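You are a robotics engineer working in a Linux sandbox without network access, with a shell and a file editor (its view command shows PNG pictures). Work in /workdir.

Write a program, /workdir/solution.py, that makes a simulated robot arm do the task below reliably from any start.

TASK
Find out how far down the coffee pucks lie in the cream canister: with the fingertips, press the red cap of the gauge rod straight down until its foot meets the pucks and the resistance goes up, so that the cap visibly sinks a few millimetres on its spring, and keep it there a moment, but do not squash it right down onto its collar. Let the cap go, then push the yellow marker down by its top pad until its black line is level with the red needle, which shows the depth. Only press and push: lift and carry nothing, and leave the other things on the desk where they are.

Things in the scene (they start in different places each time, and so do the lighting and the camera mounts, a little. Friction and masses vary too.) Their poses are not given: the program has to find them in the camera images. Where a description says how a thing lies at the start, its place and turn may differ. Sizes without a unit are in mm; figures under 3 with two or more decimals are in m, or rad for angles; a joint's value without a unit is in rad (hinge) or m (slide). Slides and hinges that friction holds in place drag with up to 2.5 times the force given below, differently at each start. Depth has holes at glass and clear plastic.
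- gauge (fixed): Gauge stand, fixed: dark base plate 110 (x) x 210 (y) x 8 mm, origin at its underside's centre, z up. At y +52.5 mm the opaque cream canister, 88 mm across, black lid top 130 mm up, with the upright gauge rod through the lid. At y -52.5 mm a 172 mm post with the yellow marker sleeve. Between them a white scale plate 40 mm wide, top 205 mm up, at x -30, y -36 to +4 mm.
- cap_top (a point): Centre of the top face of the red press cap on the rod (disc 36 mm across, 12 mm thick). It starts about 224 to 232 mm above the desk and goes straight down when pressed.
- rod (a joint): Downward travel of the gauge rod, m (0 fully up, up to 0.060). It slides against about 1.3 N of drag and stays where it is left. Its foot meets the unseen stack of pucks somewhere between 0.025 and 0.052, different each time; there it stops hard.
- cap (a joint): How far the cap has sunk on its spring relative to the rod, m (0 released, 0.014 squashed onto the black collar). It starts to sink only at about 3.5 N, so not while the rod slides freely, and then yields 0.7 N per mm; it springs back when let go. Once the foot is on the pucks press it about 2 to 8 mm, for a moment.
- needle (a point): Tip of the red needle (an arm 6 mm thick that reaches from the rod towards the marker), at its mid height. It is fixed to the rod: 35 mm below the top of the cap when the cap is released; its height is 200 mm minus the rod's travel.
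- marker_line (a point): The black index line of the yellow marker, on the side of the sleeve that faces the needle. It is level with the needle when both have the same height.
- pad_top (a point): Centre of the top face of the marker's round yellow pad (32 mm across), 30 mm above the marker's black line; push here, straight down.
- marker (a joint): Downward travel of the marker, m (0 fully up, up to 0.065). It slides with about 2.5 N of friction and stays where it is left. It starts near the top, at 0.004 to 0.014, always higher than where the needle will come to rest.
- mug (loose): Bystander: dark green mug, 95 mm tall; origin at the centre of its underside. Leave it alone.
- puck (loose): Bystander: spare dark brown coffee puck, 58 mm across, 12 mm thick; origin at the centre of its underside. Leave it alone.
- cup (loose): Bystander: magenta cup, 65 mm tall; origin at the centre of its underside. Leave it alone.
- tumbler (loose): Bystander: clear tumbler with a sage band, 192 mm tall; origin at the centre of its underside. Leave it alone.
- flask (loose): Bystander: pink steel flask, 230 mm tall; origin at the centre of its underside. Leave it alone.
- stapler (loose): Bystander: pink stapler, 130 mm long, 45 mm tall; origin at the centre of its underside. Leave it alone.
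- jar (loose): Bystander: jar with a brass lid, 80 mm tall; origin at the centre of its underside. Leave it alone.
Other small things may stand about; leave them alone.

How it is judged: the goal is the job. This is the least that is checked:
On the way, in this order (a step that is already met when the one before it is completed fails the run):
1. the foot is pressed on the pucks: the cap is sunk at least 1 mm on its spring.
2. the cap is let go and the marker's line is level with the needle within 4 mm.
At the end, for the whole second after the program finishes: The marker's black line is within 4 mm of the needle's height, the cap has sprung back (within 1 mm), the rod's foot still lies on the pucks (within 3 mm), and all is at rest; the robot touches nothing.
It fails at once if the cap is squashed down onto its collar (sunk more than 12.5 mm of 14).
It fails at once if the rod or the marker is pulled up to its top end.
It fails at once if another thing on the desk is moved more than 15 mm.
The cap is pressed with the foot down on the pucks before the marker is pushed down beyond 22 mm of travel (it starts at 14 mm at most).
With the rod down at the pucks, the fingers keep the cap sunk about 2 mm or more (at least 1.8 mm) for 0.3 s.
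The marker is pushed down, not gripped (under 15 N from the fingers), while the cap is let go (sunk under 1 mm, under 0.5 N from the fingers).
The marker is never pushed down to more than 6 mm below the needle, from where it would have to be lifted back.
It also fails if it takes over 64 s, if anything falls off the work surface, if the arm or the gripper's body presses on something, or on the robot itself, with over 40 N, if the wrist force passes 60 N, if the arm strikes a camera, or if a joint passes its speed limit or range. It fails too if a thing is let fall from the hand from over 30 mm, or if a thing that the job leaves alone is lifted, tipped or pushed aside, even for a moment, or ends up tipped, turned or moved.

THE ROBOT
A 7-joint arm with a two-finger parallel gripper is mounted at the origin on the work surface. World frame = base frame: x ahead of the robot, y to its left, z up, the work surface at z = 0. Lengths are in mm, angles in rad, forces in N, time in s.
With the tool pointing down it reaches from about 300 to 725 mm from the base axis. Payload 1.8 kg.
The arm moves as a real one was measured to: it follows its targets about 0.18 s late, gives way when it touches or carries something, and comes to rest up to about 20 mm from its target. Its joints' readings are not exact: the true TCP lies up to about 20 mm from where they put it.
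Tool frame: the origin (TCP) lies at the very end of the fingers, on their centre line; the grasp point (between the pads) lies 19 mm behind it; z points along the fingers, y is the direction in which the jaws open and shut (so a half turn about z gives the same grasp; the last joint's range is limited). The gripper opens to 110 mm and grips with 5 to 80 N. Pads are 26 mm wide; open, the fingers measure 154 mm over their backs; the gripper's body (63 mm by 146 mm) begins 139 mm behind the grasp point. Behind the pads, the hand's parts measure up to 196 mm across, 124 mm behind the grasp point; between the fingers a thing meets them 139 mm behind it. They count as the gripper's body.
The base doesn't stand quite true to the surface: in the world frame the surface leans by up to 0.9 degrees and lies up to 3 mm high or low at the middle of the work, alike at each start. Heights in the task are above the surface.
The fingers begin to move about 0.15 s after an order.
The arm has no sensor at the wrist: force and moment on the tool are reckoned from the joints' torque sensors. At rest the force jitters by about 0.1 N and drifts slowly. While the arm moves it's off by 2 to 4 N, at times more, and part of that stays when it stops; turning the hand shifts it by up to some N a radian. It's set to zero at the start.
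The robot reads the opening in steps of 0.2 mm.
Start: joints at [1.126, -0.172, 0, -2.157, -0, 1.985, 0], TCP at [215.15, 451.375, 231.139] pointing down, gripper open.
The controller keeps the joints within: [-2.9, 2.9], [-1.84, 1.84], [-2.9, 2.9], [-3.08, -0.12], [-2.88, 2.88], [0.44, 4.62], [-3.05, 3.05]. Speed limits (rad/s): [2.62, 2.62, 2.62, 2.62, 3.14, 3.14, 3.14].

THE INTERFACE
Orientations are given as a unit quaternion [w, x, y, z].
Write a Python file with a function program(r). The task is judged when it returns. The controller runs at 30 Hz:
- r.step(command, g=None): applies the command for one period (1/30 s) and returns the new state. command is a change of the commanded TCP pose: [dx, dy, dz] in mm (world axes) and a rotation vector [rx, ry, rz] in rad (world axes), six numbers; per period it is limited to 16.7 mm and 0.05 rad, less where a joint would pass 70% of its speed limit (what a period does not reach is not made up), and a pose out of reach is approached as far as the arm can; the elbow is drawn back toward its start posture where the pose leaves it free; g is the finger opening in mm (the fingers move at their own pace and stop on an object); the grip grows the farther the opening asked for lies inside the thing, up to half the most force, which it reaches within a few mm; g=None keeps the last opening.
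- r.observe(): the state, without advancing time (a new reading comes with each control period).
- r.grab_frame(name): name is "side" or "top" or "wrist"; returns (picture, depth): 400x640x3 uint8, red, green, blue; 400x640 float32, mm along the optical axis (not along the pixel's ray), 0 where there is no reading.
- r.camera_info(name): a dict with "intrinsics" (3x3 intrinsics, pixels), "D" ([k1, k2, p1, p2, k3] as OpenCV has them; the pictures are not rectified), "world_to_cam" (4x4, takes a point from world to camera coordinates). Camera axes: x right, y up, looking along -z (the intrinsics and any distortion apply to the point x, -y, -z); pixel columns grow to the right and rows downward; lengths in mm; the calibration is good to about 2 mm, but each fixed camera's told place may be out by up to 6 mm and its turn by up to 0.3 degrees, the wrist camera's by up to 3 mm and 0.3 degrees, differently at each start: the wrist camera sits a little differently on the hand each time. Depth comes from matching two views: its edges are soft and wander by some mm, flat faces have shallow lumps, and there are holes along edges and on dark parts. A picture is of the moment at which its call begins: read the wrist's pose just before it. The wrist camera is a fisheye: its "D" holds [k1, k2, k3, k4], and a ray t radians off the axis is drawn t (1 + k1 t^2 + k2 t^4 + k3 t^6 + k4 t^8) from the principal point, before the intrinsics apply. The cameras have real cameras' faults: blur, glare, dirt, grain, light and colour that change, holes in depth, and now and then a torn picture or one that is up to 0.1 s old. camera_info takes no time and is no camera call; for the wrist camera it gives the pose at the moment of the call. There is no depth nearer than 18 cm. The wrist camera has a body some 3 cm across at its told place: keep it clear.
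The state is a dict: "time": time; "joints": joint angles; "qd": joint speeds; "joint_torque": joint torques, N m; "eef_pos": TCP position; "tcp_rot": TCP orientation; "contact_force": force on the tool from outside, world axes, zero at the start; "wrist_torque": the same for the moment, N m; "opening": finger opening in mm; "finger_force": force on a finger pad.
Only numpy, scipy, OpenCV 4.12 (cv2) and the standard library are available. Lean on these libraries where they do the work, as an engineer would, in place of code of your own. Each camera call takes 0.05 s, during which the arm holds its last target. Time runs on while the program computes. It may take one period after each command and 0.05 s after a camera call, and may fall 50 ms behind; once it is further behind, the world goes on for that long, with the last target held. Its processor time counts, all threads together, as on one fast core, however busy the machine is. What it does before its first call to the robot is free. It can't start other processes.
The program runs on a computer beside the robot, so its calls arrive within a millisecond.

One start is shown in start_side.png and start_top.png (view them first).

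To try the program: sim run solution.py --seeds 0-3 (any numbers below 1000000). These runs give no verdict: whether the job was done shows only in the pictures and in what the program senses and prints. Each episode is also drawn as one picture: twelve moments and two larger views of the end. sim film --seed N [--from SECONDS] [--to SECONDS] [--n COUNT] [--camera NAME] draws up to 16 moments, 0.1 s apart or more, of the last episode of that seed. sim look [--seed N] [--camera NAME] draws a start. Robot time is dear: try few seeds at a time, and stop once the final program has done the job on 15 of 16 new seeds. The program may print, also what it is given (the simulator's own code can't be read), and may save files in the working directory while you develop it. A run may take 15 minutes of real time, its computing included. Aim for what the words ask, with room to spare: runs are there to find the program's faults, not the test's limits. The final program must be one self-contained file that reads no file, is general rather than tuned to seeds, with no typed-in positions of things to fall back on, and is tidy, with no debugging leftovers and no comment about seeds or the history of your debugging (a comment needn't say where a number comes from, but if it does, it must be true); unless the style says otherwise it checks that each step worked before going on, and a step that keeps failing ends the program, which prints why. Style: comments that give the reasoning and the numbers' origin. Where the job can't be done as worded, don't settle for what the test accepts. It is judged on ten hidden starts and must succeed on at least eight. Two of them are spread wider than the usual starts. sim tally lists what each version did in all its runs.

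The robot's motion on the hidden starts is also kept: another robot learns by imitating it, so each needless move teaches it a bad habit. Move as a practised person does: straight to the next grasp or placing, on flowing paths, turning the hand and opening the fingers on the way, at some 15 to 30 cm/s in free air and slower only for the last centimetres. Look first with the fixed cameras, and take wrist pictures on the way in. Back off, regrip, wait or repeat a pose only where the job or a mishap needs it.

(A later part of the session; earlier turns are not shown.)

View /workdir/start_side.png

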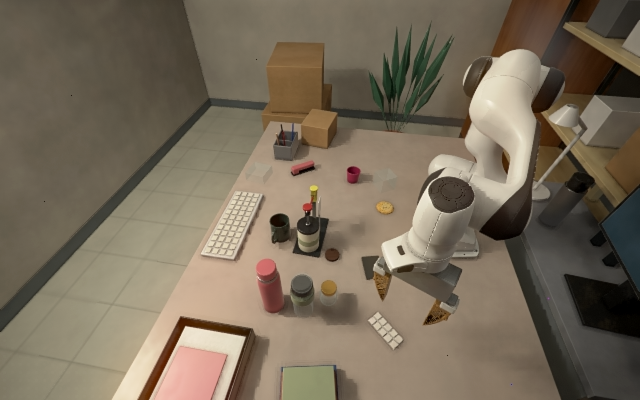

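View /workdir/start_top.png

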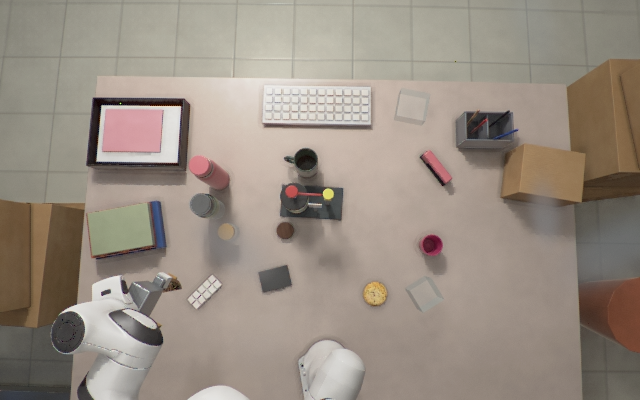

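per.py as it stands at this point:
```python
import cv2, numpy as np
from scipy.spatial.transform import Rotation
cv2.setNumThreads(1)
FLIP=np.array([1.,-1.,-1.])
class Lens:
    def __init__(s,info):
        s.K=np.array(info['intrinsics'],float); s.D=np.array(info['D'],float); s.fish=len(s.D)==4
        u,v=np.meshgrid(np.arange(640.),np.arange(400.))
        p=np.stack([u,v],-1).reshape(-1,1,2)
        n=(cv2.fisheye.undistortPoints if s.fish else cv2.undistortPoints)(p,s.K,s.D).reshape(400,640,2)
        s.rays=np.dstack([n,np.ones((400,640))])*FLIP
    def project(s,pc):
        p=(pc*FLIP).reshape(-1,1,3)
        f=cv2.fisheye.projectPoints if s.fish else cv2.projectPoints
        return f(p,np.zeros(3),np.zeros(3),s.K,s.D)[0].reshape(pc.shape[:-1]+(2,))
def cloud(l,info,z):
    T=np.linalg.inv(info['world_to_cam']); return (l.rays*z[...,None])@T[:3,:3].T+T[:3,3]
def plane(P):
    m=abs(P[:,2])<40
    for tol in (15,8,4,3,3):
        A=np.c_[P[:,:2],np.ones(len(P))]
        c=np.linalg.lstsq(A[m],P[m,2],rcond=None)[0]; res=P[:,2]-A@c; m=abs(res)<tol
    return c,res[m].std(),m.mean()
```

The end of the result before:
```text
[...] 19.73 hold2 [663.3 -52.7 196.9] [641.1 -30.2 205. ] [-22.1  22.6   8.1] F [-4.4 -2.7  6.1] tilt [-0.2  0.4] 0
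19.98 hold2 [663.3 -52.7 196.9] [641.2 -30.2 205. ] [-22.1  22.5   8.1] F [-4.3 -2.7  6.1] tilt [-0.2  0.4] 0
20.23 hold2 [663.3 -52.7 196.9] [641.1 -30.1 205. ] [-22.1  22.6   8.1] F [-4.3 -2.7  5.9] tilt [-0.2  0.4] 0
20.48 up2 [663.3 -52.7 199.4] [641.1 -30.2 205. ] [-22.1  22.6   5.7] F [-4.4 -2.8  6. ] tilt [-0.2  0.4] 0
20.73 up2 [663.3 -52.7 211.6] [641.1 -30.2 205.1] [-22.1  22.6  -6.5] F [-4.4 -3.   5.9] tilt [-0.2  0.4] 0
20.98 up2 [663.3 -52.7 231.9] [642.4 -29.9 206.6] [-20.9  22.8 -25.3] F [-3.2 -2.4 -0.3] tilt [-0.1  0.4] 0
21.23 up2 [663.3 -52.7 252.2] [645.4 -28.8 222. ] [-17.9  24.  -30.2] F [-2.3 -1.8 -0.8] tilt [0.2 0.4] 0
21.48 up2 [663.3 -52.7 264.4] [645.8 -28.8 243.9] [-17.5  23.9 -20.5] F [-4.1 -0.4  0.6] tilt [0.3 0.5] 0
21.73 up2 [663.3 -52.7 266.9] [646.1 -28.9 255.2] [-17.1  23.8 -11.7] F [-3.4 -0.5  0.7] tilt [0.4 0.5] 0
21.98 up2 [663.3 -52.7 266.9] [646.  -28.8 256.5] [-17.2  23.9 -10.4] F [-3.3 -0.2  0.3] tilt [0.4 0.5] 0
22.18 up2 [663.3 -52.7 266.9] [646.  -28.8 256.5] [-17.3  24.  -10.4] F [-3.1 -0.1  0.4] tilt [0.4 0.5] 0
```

```bash
cd /workdir; cat > v2.py <<'E'
import pickle,cv2,numpy as np
def dv(z,a,b):
    c=cv2.applyColorMap(np.clip((z-a)/(b-a)*255,0,255).astype('u1'),cv2.COLORMAP_TURBO);c[z==0]=0;return c
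log,fr=pickle.load(open('data/e75.pkl','rb'))
print([(i,round(f[0]['time'],2),f[3]) for i,f in enumerate(fr)])
rows=[]
for i in (1,4,18,33):
    im,z=fr[i][2]; sl=np.s_[130:310,250:610]
    rows.append(np.hstack([cv2.resize(x,None,fx=2.2,fy=2.2,interpolation=0) for x in (im[sl][...,::-1],dv(z[sl],200,380))]))
cv2.imwrite('pics/w.png',np.vstack(rows))
E
python3 v2.py
```

View /workdir/pics/w.png

```text
[(0, 1.65, 'go'), (1, 1.97, 'go'), (2, 2.28, 'go'), (3, 2.6, 'go'), (4, 3.75, 'hover'), (5, 3.8, 'hover'), (6, 4.18, 'hover'), (7, 4.57, 'hover'), (8, 4.95, 'hover'), (9, 5.7, 'hover'), (10, 5.78, 'press'), (11, 5.97, 'press'), (12, 6.15, 'press'), (13, 6.33, 'press'), (14, 6.52, 'press'), (15, 6.7, 'press'), (16, 6.88, 'press'), (17, 7.07, 'press'), (18, 7.25, 'press'), (19, 7.43, 'press'), (20, 7.62, 'press'), (21, 7.8, 'press'), (22, 7.98, 'press'), (23, 8.17, 'press'), (24, 8.35, 'press'), (25, 8.53, 'press'), (26, 8.72, 'press'), (27, 8.9, 'press'), (28, 9.08, 'press'), (29, 9.27, 'press'), (30, 9.45, 'press'), (31, 9.63, 'press'), (32, 9.82, 'press'), (33, 10.1, 'hold'), (34, 10.35, 'hold'), (35, 10.6, 'hold'), (36, 10.85, 'hold')]
```

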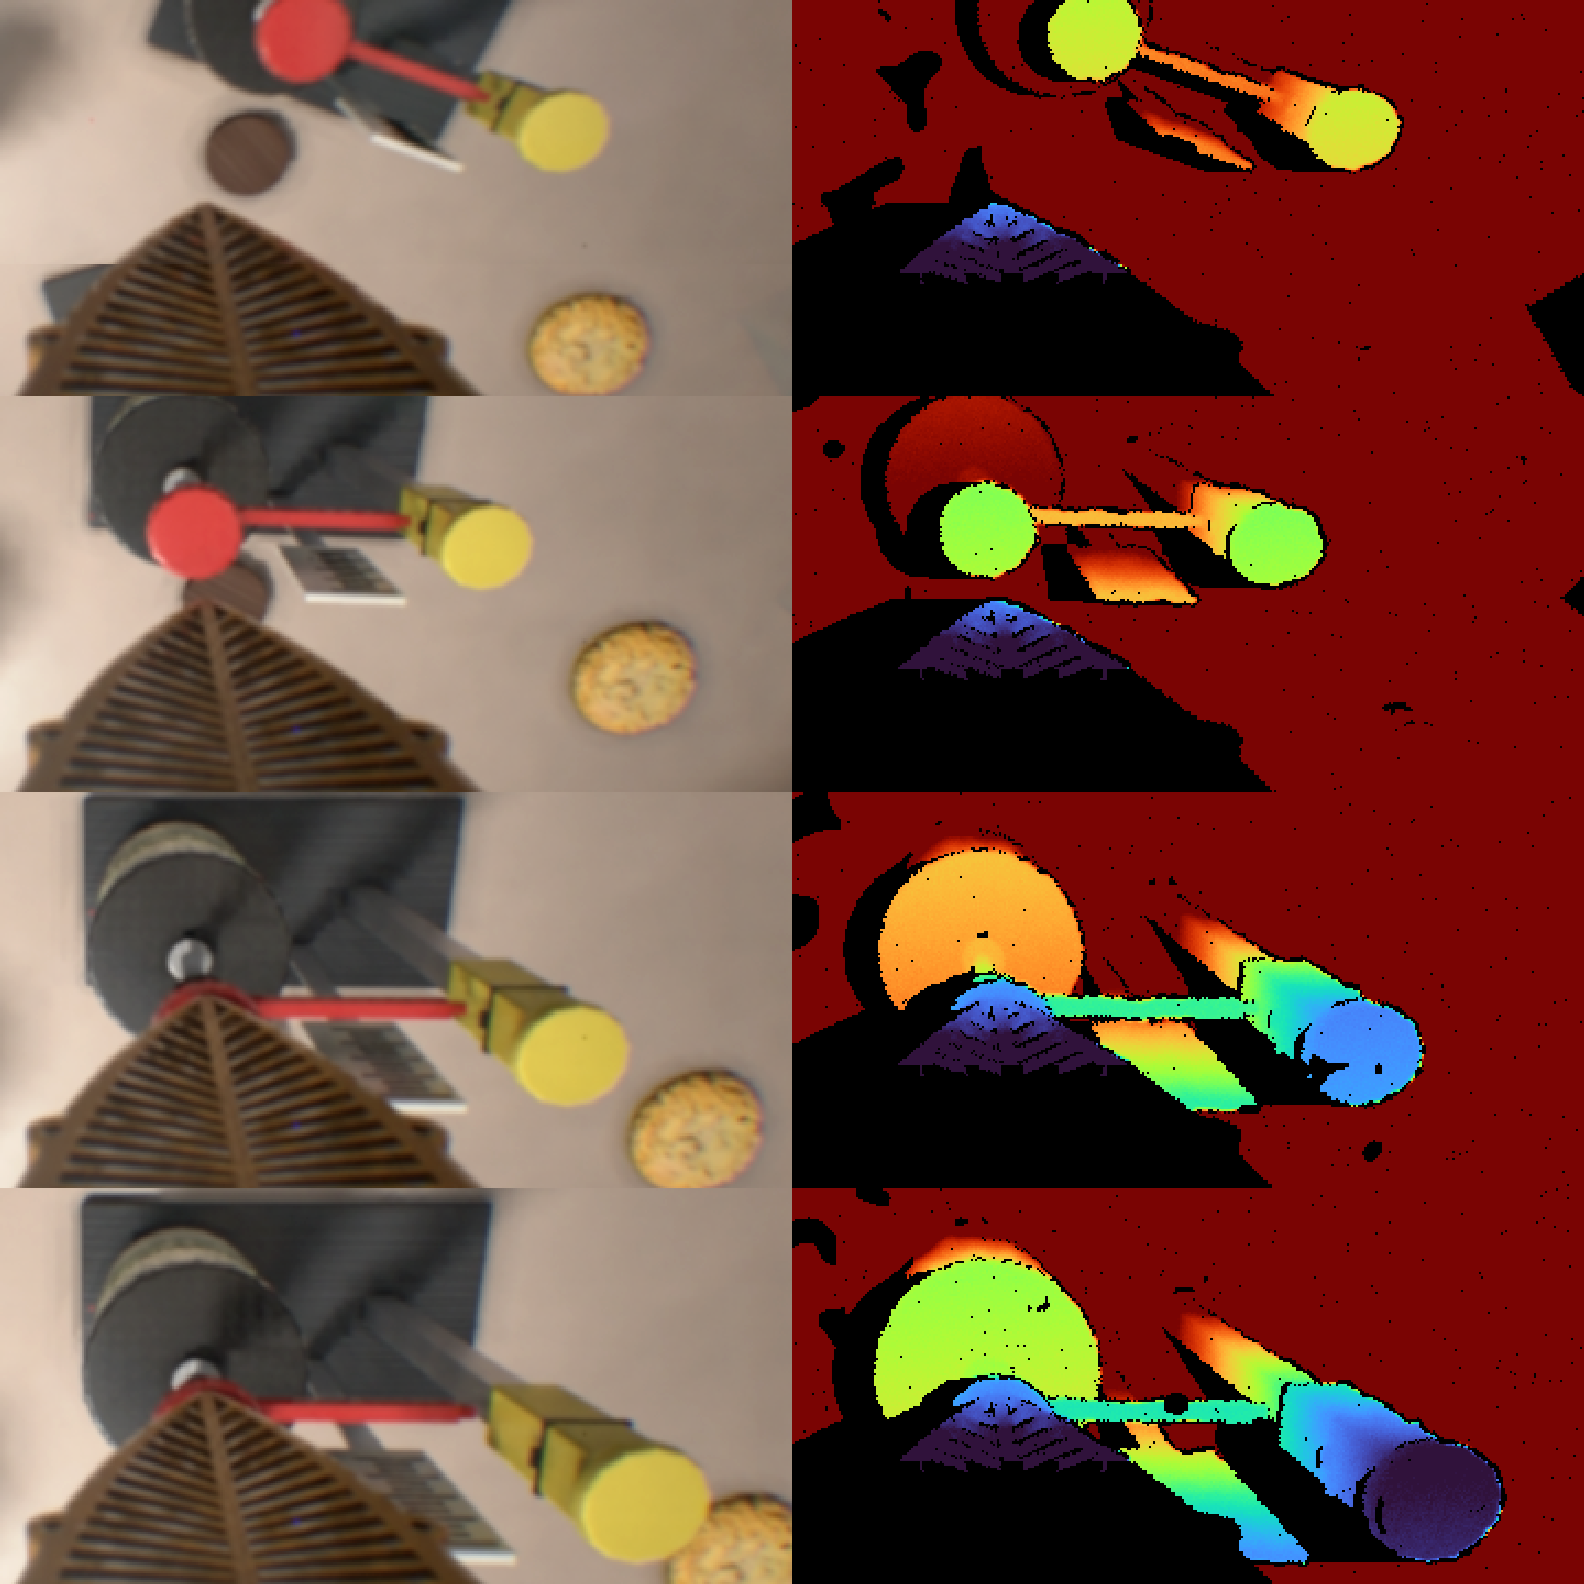

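```bash
cd /workdir; cat > t2.py <<'E'
from per import *; import pickle
np.set_printoptions(precision=1,suppress=True,linewidth=200)
for n in (75,83):
    log,fr=pickle.load(open(f'data/e{n}.pkl','rb')); l=Lens(fr[0][1])
    cap,pad={75:([501.8,65.3],[458.5,-29.2]),83:([603.6,66.8],[646.1,-29.])}[n]; cap=np.array(cap);pad=np.array(pad)
    e=(pad-cap)/np.linalg.norm(pad-cap); nx=np.array([-e[1],e[0]])
    for k,(o,i,(im,z),ph,cmd) in enumerate(fr):
        P=cloud(l,i,z); m=z>0; c,sd,f=plane(P[m][::23]); H=lambda P:P[...,2]-P[...,:2]@c[:2]-c[2]
        h=H(P); a=(P[...,:2]-cap)@e; b=(P[...,:2]-cap)@nx
        def top(mm):
            q=h[mm&m]
            if len(q)<10: return np.nan,0,0
            return np.median(q),len(q),q.std()
        F=im.astype(float); red=F[...,0]>2.0*F[...,1]
        nd=(a>28)&(a<75)&(abs(b)<8)&(h>140)&(h<210); b0=np.median(b[nd&m]); nd&=abs(b-b0)<1.5
        cm=(np.hypot(a,b)<17)&(h>165)&(h<240)&red
        pm=(np.hypot(a-105,b)<10)&(h>165)&(h<240)
        lm=(np.hypot(a,b)<38)&(np.hypot(a,b)>15)&(abs(h-130)<10)
        N=top(nd);C=top(cm)
        print(k,'%.2f'%o['time'],ph,'tilt',np.degrees(c[:2]).round(2)*10,'z0 %.1f'%(c@np.r_[cap,1]),'tcp %.1f'%H(o['eef_pos']),'needle %.1f %d %.1f b0 %.1f'%(*N,b0),'cap %.1f %d %.1f'%C,'pad %.1f %d %.1f'%top(pm),'lid %.1f'%top(lm)[0],'| c-n %.1f t-n %.1f Fz %.1f'%(C[0]-N[0],H(o['eef_pos'])-N[0],o['contact_force'][2]))
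E
python3 t2.py 2>/dev/null
```

```text
0 1.65 go tilt [10.1  0.1] z0 6.0 tcp 321.0 needle 194.9 176 0.9 b0 0.8 cap 227.5 1175 1.0 pad 231.9 409 10.1 lid 130.5 | c-n 32.5 t-n 126.1 Fz -1.8
1 1.97 go tilt [10.8 -2.5] z0 5.7 tcp 311.6 needle 194.9 173 6.3 b0 0.3 cap 227.3 1216 3.4 pad 232.0 463 0.7 lid 130.4 | c-n 32.4 t-n 116.6 Fz -1.0
2 2.28 go tilt [11.2 -3.7] z0 5.6 tcp 294.6 needle 195.1 193 5.3 b0 -0.2 cap 227.3 1256 2.4 pad 232.0 358 4.6 lid 130.3 | c-n 32.2 t-n 99.5 Fz -1.4
3 2.60 go tilt [11.4 -4. ] z0 5.6 tcp 287.3 needle 194.9 190 4.9 b0 -0.6 cap 227.3 1291 1.6 pad 232.0 470 9.3 lid 130.6 | c-n 32.4 t-n 92.4 Fz -1.9
4 3.75 hover tilt [11.7 -4.5] z0 5.9 tcp 287.4 needle 195.2 208 5.8 b0 -0.6 cap 227.4 1290 1.9 pad 232.0 517 5.5 lid 130.5 | c-n 32.2 t-n 92.2 Fz -2.1
5 3.80 hover tilt [11.7 -4.5] z0 5.8 tcp 287.4 needle 195.2 190 5.1 b0 -0.5 cap 227.4 1300 2.1 pad 232.0 526 7.6 lid 130.5 | c-n 32.3 t-n 92.3 Fz -1.9
6 4.18 hover tilt [11.7 -4.7] z0 5.9 tcp 286.7 needle 195.0 197 4.1 b0 -0.5 cap 227.4 1301 2.7 pad 232.1 499 6.4 lid 130.4 | c-n 32.4 t-n 91.8 Fz -1.7
7 4.57 hover tilt [11.7 -4.9] z0 5.8 tcp 270.3 needle 195.1 214 4.5 b0 -0.7 cap 227.4 1205 2.0 pad 231.9 626 15.3 lid 130.6 | c-n 32.3 t-n 75.2 Fz -0.8
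8 4.95 hover tilt [11.8 -5.1] z0 5.9 tcp 245.8 needle 195.1 236 3.3 b0 -0.9 cap 227.0 533 2.5 pad 231.9 721 12.4 lid 130.5 | c-n 31.9 t-n 50.7 Fz -1.9
9 5.70 hover tilt [11.8 -5.2] z0 5.9 tcp 244.0 needle 195.1 260 3.8 b0 -0.8 cap 226.9 466 2.5 pad 231.7 819 13.8 lid 130.5 | c-n 31.8 t-n 48.9 Fz -1.3
10 5.78 press tilt [11.8 -5.3] z0 5.9 tcp 244.0 needle 195.1 249 2.4 b0 -0.9 cap 226.9 466 2.9 pad 231.7 580 15.8 lid 130.4 | c-n 31.8 t-n 48.9 Fz -1.3
11 5.97 press tilt [11.8 -5.3] z0 5.9 tcp 244.0 needle 195.0 244 3.1 b0 -0.9 cap 226.9 467 2.2 pad 231.7 745 14.3 lid 130.4 | c-n 31.9 t-n 49.0 Fz -1.1
12 6.15 press tilt [11.8 -5.2] z0 5.9 tcp 242.3 needle 195.1 257 3.6 b0 -1.0 cap 226.9 446 3.0 pad 231.8 831 14.1 lid 130.5 | c-n 31.8 t-n 47.2 Fz -1.6
13 6.33 press tilt [11.8 -5.3] z0 4.9 tcp 240.5 needle 195.1 253 3.4 b0 -1.0 cap 226.8 412 2.2 pad 231.8 832 14.6 lid 130.5 | c-n 31.8 t-n 45.4 Fz -1.7
14 6.52 press tilt [11.8 -5.3] z0 5.9 tcp 236.5 needle 195.2 264 3.0 b0 -1.2 cap 226.6 362 3.2 pad 231.8 840 15.6 lid 130.5 | c-n 31.4 t-n 41.3 Fz -1.2
15 6.70 press tilt [11.8 -5.3] z0 6.0 tcp 233.6 needle 195.0 271 3.3 b0 -1.2 cap 226.4 322 2.6 pad 231.8 884 15.8 lid 130.5 | c-n 31.4 t-n 38.6 Fz -1.2
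16 6.88 press tilt [11.9 -5.3] z0 6.0 tcp 230.9 needle 195.0 263 3.2 b0 -1.1 cap 226.4 268 2.1 pad 231.8 893 13.9 lid 130.5 | c-n 31.4 t-n 35.8 Fz -1.4
17 7.07 press tilt [11.8 -5.2] z0 6.0 tcp 228.1 needle 195.2 284 2.8 b0 -1.2 cap 225.5 229 3.2 pad 231.3 589 20.6 lid 130.5 | c-n 30.3 t-n 32.9 Fz -1.2
18 7.25 press tilt [11.8 -5.3] z0 5.9 tcp 227.2 needle 194.5 284 3.0 b0 -1.3 cap 225.3 231 3.2 pad 231.8 933 17.4 lid 130.5 | c-n 30.8 t-n 32.7 Fz 0.6
19 7.43 press tilt [11.7 -5.3] z0 6.0 tcp 225.6 needle 192.9 287 2.8 b0 -1.2 cap 223.4 224 2.8 pad 231.9 807 16.5 lid 130.5 | c-n 30.4 t-n 32.7 Fz 0.6
20 7.62 press tilt [11.8 -5.3] z0 6.0 tcp 223.1 needle 190.3 276 3.0 b0 -1.3 cap 220.6 252 4.1 pad 231.7 1001 15.4 lid 130.5 | c-n 30.2 t-n 32.8 Fz 0.6
21 7.80 press tilt [11.8 -5.4] z0 6.0 tcp 220.3 needle 187.6 276 2.9 b0 -1.4 cap 217.7 246 4.1 pad 231.7 1075 16.7 lid 130.5 | c-n 30.2 t-n 32.7 Fz 0.3
22 7.98 press tilt [11.8 -5.3] z0 6.0 tcp 217.4 needle 184.7 279 3.3 b0 -1.4 cap 215.0 249 3.7 pad 231.6 1170 16.7 lid 130.5 | c-n 30.3 t-n 32.7 Fz 0.6
23 8.17 press tilt [11.8 -5.3] z0 6.0 tcp 214.5 needle 181.9 277 3.3 b0 -1.3 cap 212.2 240 4.1 pad 231.6 1041 16.5 lid 130.4 | c-n 30.4 t-n 32.7 Fz 0.8
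24 8.35 press tilt [11.8 -5.2] z0 6.0 tcp 211.7 needle 179.0 291 3.2 b0 -1.3 cap 209.4 241 3.1 pad 231.6 1170 15.3 lid 130.5 | c-n 30.4 t-n 32.8 Fz 1.7
25 8.53 press tilt [11.8 -5.3] z0 6.1 tcp 209.0 needle 176.2 284 3.3 b0 -1.1 cap 206.6 252 3.7 pad 231.6 1227 17.0 lid 130.5 | c-n 30.4 t-n 32.8 Fz 1.6
26 8.72 press tilt [11.8 -5.3] z0 6.1 tcp 206.1 needle 173.4 277 3.8 b0 -1.4 cap 203.4 257 4.9 pad 231.6 1300 15.8 lid 130.5 | c-n 29.9 t-n 32.7 Fz 1.6
27 8.90 press tilt [11.8 -5.2] z0 6.1 tcp 203.3 needle 170.6 283 2.9 b0 -1.1 cap 200.8 253 4.7 pad 231.6 1330 16.5 lid 130.5 | c-n 30.2 t-n 32.7 Fz 1.4
28 9.08 press tilt [11.9 -5.4] z0 6.1 tcp 200.5 needle 167.9 280 3.4 b0 -1.1 cap 198.2 259 4.1 pad 231.6 1391 16.7 lid 130.5 | c-n 30.3 t-n 32.7 Fz 1.7
29 9.27 press tilt [11.8 -5.3] z0 6.1 tcp 199.7 needle 167.8 301 2.9 b0 -1.0 cap 197.5 247 4.1 pad 231.5 1479 17.8 lid 130.5 | c-n 29.7 t-n 31.9 Fz 3.9
30 9.45 press tilt [11.7 -5.3] z0 6.1 tcp 198.6 needle 167.9 288 3.2 b0 -1.3 cap 196.3 248 3.9 pad 231.6 1424 16.6 lid 130.5 | c-n 28.4 t-n 30.7 Fz 4.2
31 9.63 press tilt [11.8 -5.3] z0 6.0 tcp 197.3 needle 167.9 307 3.4 b0 -1.2 cap 194.8 236 4.5 pad 231.5 1472 18.1 lid 130.5 | c-n 27.0 t-n 29.5 Fz 5.0
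32 9.82 press tilt [11.7 -5.3] z0 6.0 tcp 196.0 needle 167.8 295 3.1 b0 -1.3 cap 194.2 228 3.6 pad 231.6 1476 17.3 lid 130.5 | c-n 26.4 t-n 28.2 Fz 6.2
33 10.10 hold tilt [11.7 -5.3] z0 6.0 tcp 194.4 needle 168.0 257 4.1 b0 -1.6 cap 192.3 226 3.3 pad 231.5 1494 17.0 lid 130.5 | c-n 24.4 t-n 26.4 Fz 7.7
34 10.35 hold tilt [11.8 -5.3] z0 6.0 tcp 194.4 needle 167.9 292 3.3 b0 -1.4 cap 192.5 220 3.3 pad 231.4 1564 17.9 lid 130.4 | c-n 24.6 t-n 26.5 Fz 7.6
35 10.60 hold tilt [11.7 -5.3] z0 6.0 tcp 194.4 needle 167.8 293 3.2 b0 -1.3 cap 192.2 217 3.8 pad 231.6 1514 18.5 lid 130.5 | c-n 24.4 t-n 26.6 Fz 7.8
36 10.85 hold tilt [11.6 -5.3] z0 6.0 tcp 194.4 needle 167.9 295 3.5 b0 -1.2 cap 192.5 223 3.1 pad 231.6 1491 18.0 lid 130.5 | c-n 24.6 t-n 26.5 Fz 7.6
0 1.65 go tilt [10.3 -2.9] z0 10.7 tcp 315.6 needle 194.4 98 2.0 b0 4.4 cap 226.8 13 0.7 pad nan 0 0.0 lid 129.7 | c-n 32.4 t-n 121.2 Fz 0.7
1 1.97 go tilt [10. -6.] z0 9.8 tcp 301.7 needle 194.3 193 8.0 b0 2.3 cap 226.6 765 1.0 pad 225.2 485 9.1 lid 129.7 | c-n 32.3 t-n 107.4 Fz 1.2
2 2.28 go tilt [10.2 -7.3] z0 9.5 tcp 284.7 needle 194.6 200 5.6 b0 0.8 cap 226.5 1088 0.9 pad 225.2 535 14.5 lid 129.7 | c-n 31.9 t-n 90.1 Fz -0.8
3 2.60 go tilt [10.1 -7.6] z0 9.4 tcp 277.4 needle 194.4 206 7.9 b0 0.9 cap 226.6 956 1.0 pad 225.1 657 15.7 lid 129.7 | c-n 32.2 t-n 83.0 Fz -1.3
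4 3.75 hover tilt [10.5 -7.9] z0 9.5 tcp 276.2 needle 194.2 179 6.2 b0 1.0 cap 226.5 1156 1.1 pad 224.8 642 17.1 lid 129.7 | c-n 32.3 t-n 82.0 Fz -1.4
5 3.80 hover tilt [10.5 -7.9] z0 9.5 tcp 276.2 needle 194.4 165 7.6 b0 0.8 cap 226.6 1042 1.0 pad 225.1 620 16.5 lid 129.7 | c-n 32.2 t-n 81.8 Fz -1.5
6 4.18 hover tilt [10.5 -8.1] z0 9.5 tcp 275.9 needle 194.6 189 3.9 b0 1.2 cap 226.5 1121 1.0 pad 225.1 653 16.2 lid 129.7 | c-n 31.9 t-n 81.3 Fz -1.2
7 4.57 hover tilt [10.5 -8.6] z0 9.2 tcp 262.3 needle 194.3 196 3.6 b0 0.8 cap 226.7 1082 0.8 pad 224.9 733 18.5 lid 129.8 | c-n 32.4 t-n 68.0 Fz -1.5
8 4.95 hover tilt [10.3 -9.3] z0 8.9 tcp 243.0 needle 194.4 232 3.0 b0 0.3 cap 226.6 582 1.6 pad 225.1 728 17.9 lid 129.7 | c-n 32.2 t-n 48.6 Fz 0.4
9 5.70 hover tilt [10.4 -9.5] z0 8.8 tcp 242.5 needle 194.5 195 2.9 b0 0.4 cap 226.7 483 1.8 pad 225.0 650 18.4 lid 129.7 | c-n 32.1 t-n 47.9 Fz 1.6
10 5.78 press tilt [10.4 -9.5] z0 8.8 tcp 242.4 needle 194.2 221 2.7 b0 0.8 cap 226.5 411 1.7 pad 225.0 767 16.9 lid 129.7 | c-n 32.3 t-n 48.2 Fz 1.6
11 5.97 press tilt [10.4 -9.5] z0 8.9 tcp 242.3 needle 194.4 210 1.9 b0 0.5 cap 226.7 453 1.4 pad 225.0 834 17.5 lid 129.8 | c-n 32.2 t-n 47.9 Fz 1.7
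12 6.15 press tilt [10.5 -9.5] z0 8.8 tcp 241.5 needle 194.5 239 3.3 b0 0.4 cap 226.5 346 1.0 pad 225.1 803 17.0 lid 129.7 | c-n 32.1 t-n 47.1 Fz 1.6
13 6.33 press tilt [10.4 -9.6] z0 8.8 tcp 239.5 needle 194.5 181 3.0 b0 0.9 cap 226.5 274 1.8 pad 225.0 862 17.8 lid 129.8 | c-n 32.1 t-n 45.0 Fz 1.4
14 6.52 press tilt [10.4 -9.6] z0 8.8 tcp 237.0 needle 194.4 215 2.9 b0 0.5 cap 226.5 162 1.4 pad 225.1 835 17.8 lid 129.8 | c-n 32.1 t-n 42.5 Fz 1.2
15 6.70 press tilt [10.5 -9.6] z0 8.8 tcp 234.7 needle 194.4 227 3.4 b0 0.2 cap 226.7 58 2.1 pad 225.1 816 15.5 lid 129.7 | c-n 32.2 t-n 40.3 Fz 1.4
16 6.88 press tilt [10.5 -9.7] z0 8.8 tcp 232.6 needle 194.4 247 2.9 b0 0.5 cap nan 0 0.0 pad 225.0 780 17.8 lid 129.8 | c-n nan t-n 38.2 Fz 1.3
17 7.07 press tilt [10.4 -9.7] z0 8.7 tcp 229.9 needle 194.5 241 2.6 b0 0.5 cap nan 0 0.0 pad 225.1 770 19.1 lid 129.7 | c-n nan t-n 35.5 Fz 1.2
18 7.25 press tilt [10.4 -9.6] z0 7.8 tcp 228.1 needle 194.4 258 2.9 b0 0.5 cap nan 0 0.0 pad 225.0 900 18.5 lid 129.8 | c-n nan t-n 33.6 Fz 1.1
19 7.43 press tilt [10.4 -9.6] z0 8.7 tcp 225.2 needle 193.4 226 2.6 b0 0.2 cap nan 0 0.0 pad 225.1 795 16.5 lid 129.8 | c-n nan t-n 31.7 Fz 2.5
20 7.62 press tilt [10.5 -9.6] z0 8.7 tcp 223.4 needle 191.7 245 2.6 b0 0.5 cap nan 0 0.0 pad 225.1 939 18.0 lid 129.8 | c-n nan t-n 31.8 Fz 2.2
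21 7.80 press tilt [10.5 -9.7] z0 8.7 tcp 220.8 needle 189.0 266 2.6 b0 0.6 cap nan 0 0.0 pad 225.1 949 16.4 lid 129.7 | c-n nan t-n 31.9 Fz 3.0
22 7.98 press tilt [10.4 -9.7] z0 8.7 tcp 218.1 needle 186.2 273 2.9 b0 0.5 cap nan 0 0.0 pad 225.0 900 17.8 lid 129.7 | c-n nan t-n 31.8 Fz 3.0
23 8.17 press tilt [10.5 -9.7] z0 8.7 tcp 215.2 needle 183.5 203 3.0 b0 0.5 cap nan 0 0.0 pad 225.1 928 17.3 lid 129.7 | c-n nan t-n 31.7 Fz 3.2
24 8.35 press tilt [10.5 -9.7] z0 8.7 tcp 212.4 needle 180.4 259 3.5 b0 0.5 cap nan 0 0.0 pad 225.1 803 15.0 lid 129.7 | c-n nan t-n 32.0 Fz 3.1
25 8.53 press tilt [10.3 -9.6] z0 8.7 tcp 209.6 needle 177.8 257 2.8 b0 0.4 cap nan 0 0.0 pad 225.1 1091 17.6 lid 129.8 | c-n nan t-n 31.8 Fz 3.0
26 8.72 press tilt [10.4 -9.6] z0 8.7 tcp 206.8 needle 174.9 255 3.5 b0 0.2 cap nan 0 0.0 pad 225.0 1054 18.0 lid 129.7 | c-n nan t-n 31.9 Fz 2.9
27 8.90 press tilt [10.5 -9.7] z0 8.7 tcp 204.2 needle 172.9 201 2.9 b0 0.1 cap nan 0 0.0 pad 224.9 1094 18.2 lid 129.7 | c-n nan t-n 31.3 Fz 5.4
28 9.08 press tilt [10.4 -9.7] z0 8.6 tcp 204.1 needle 172.9 283 2.7 b0 0.4 cap nan 0 0.0 pad 225.1 1024 17.0 lid 129.7 | c-n nan t-n 31.3 Fz 5.7
29 9.27 press tilt [10.4 -9.7] z0 8.6 tcp 203.0 needle 172.8 255 2.9 b0 0.5 cap nan 0 0.0 pad 225.1 1094 18.0 lid 129.8 | c-n nan t-n 30.1 Fz 6.5
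30 9.45 press tilt [10.5 -9.7] z0 8.5 tcp 201.6 needle 172.8 269 3.3 b0 0.6 cap nan 0 0.0 pad 225.1 1104 16.6 lid 129.8 | c-n nan t-n 28.9 Fz 7.5
31 9.63 press tilt [10.4 -9.7] z0 8.5 tcp 200.3 needle 172.8 277 2.8 b0 0.6 cap nan 0 0.0 pad 225.0 1116 17.8 lid 129.8 | c-n nan t-n 27.5 Fz 8.5
32 9.95 hold tilt [10.4 -9.6] z0 8.5 tcp 198.4 needle 173.0 244 2.6 b0 0.5 cap nan 0 0.0 pad 225.1 1002 15.1 lid 129.7 | c-n nan t-n 25.4 Fz 9.5
33 10.20 hold tilt [10.3 -9.7] z0 8.5 tcp 198.3 needle 172.8 242 3.5 b0 0.5 cap nan 0 0.0 pad 225.1 1128 16.8 lid 129.7 | c-n nan t-n 25.5 Fz 9.6
34 10.45 hold tilt [10.3 -9.7] z0 8.5 tcp 198.3 needle 172.8 237 3.6 b0 0.4 cap nan 0 0.0 pad 225.1 1103 15.9 lid 129.8 | c-n nan t-n 25.5 Fz 9.6
35 10.70 hold tilt [10.4 -9.7] z0 8.5 tcp 198.3 needle 172.9 237 3.2 b0 0.3 cap nan 0 0.0 pad 225.1 1090 16.9 lid 129.7 | c-n nan t-n 25.4 Fz 9.6
36 10.92 up tilt [10.4 -9.7] z0 8.5 tcp 198.2 needle 172.8 284 3.1 b0 0.4 cap nan 0 0.0 pad 225.1 1085 16.6 lid 129.7 | c-n nan t-n 25.5 Fz 9.5
```

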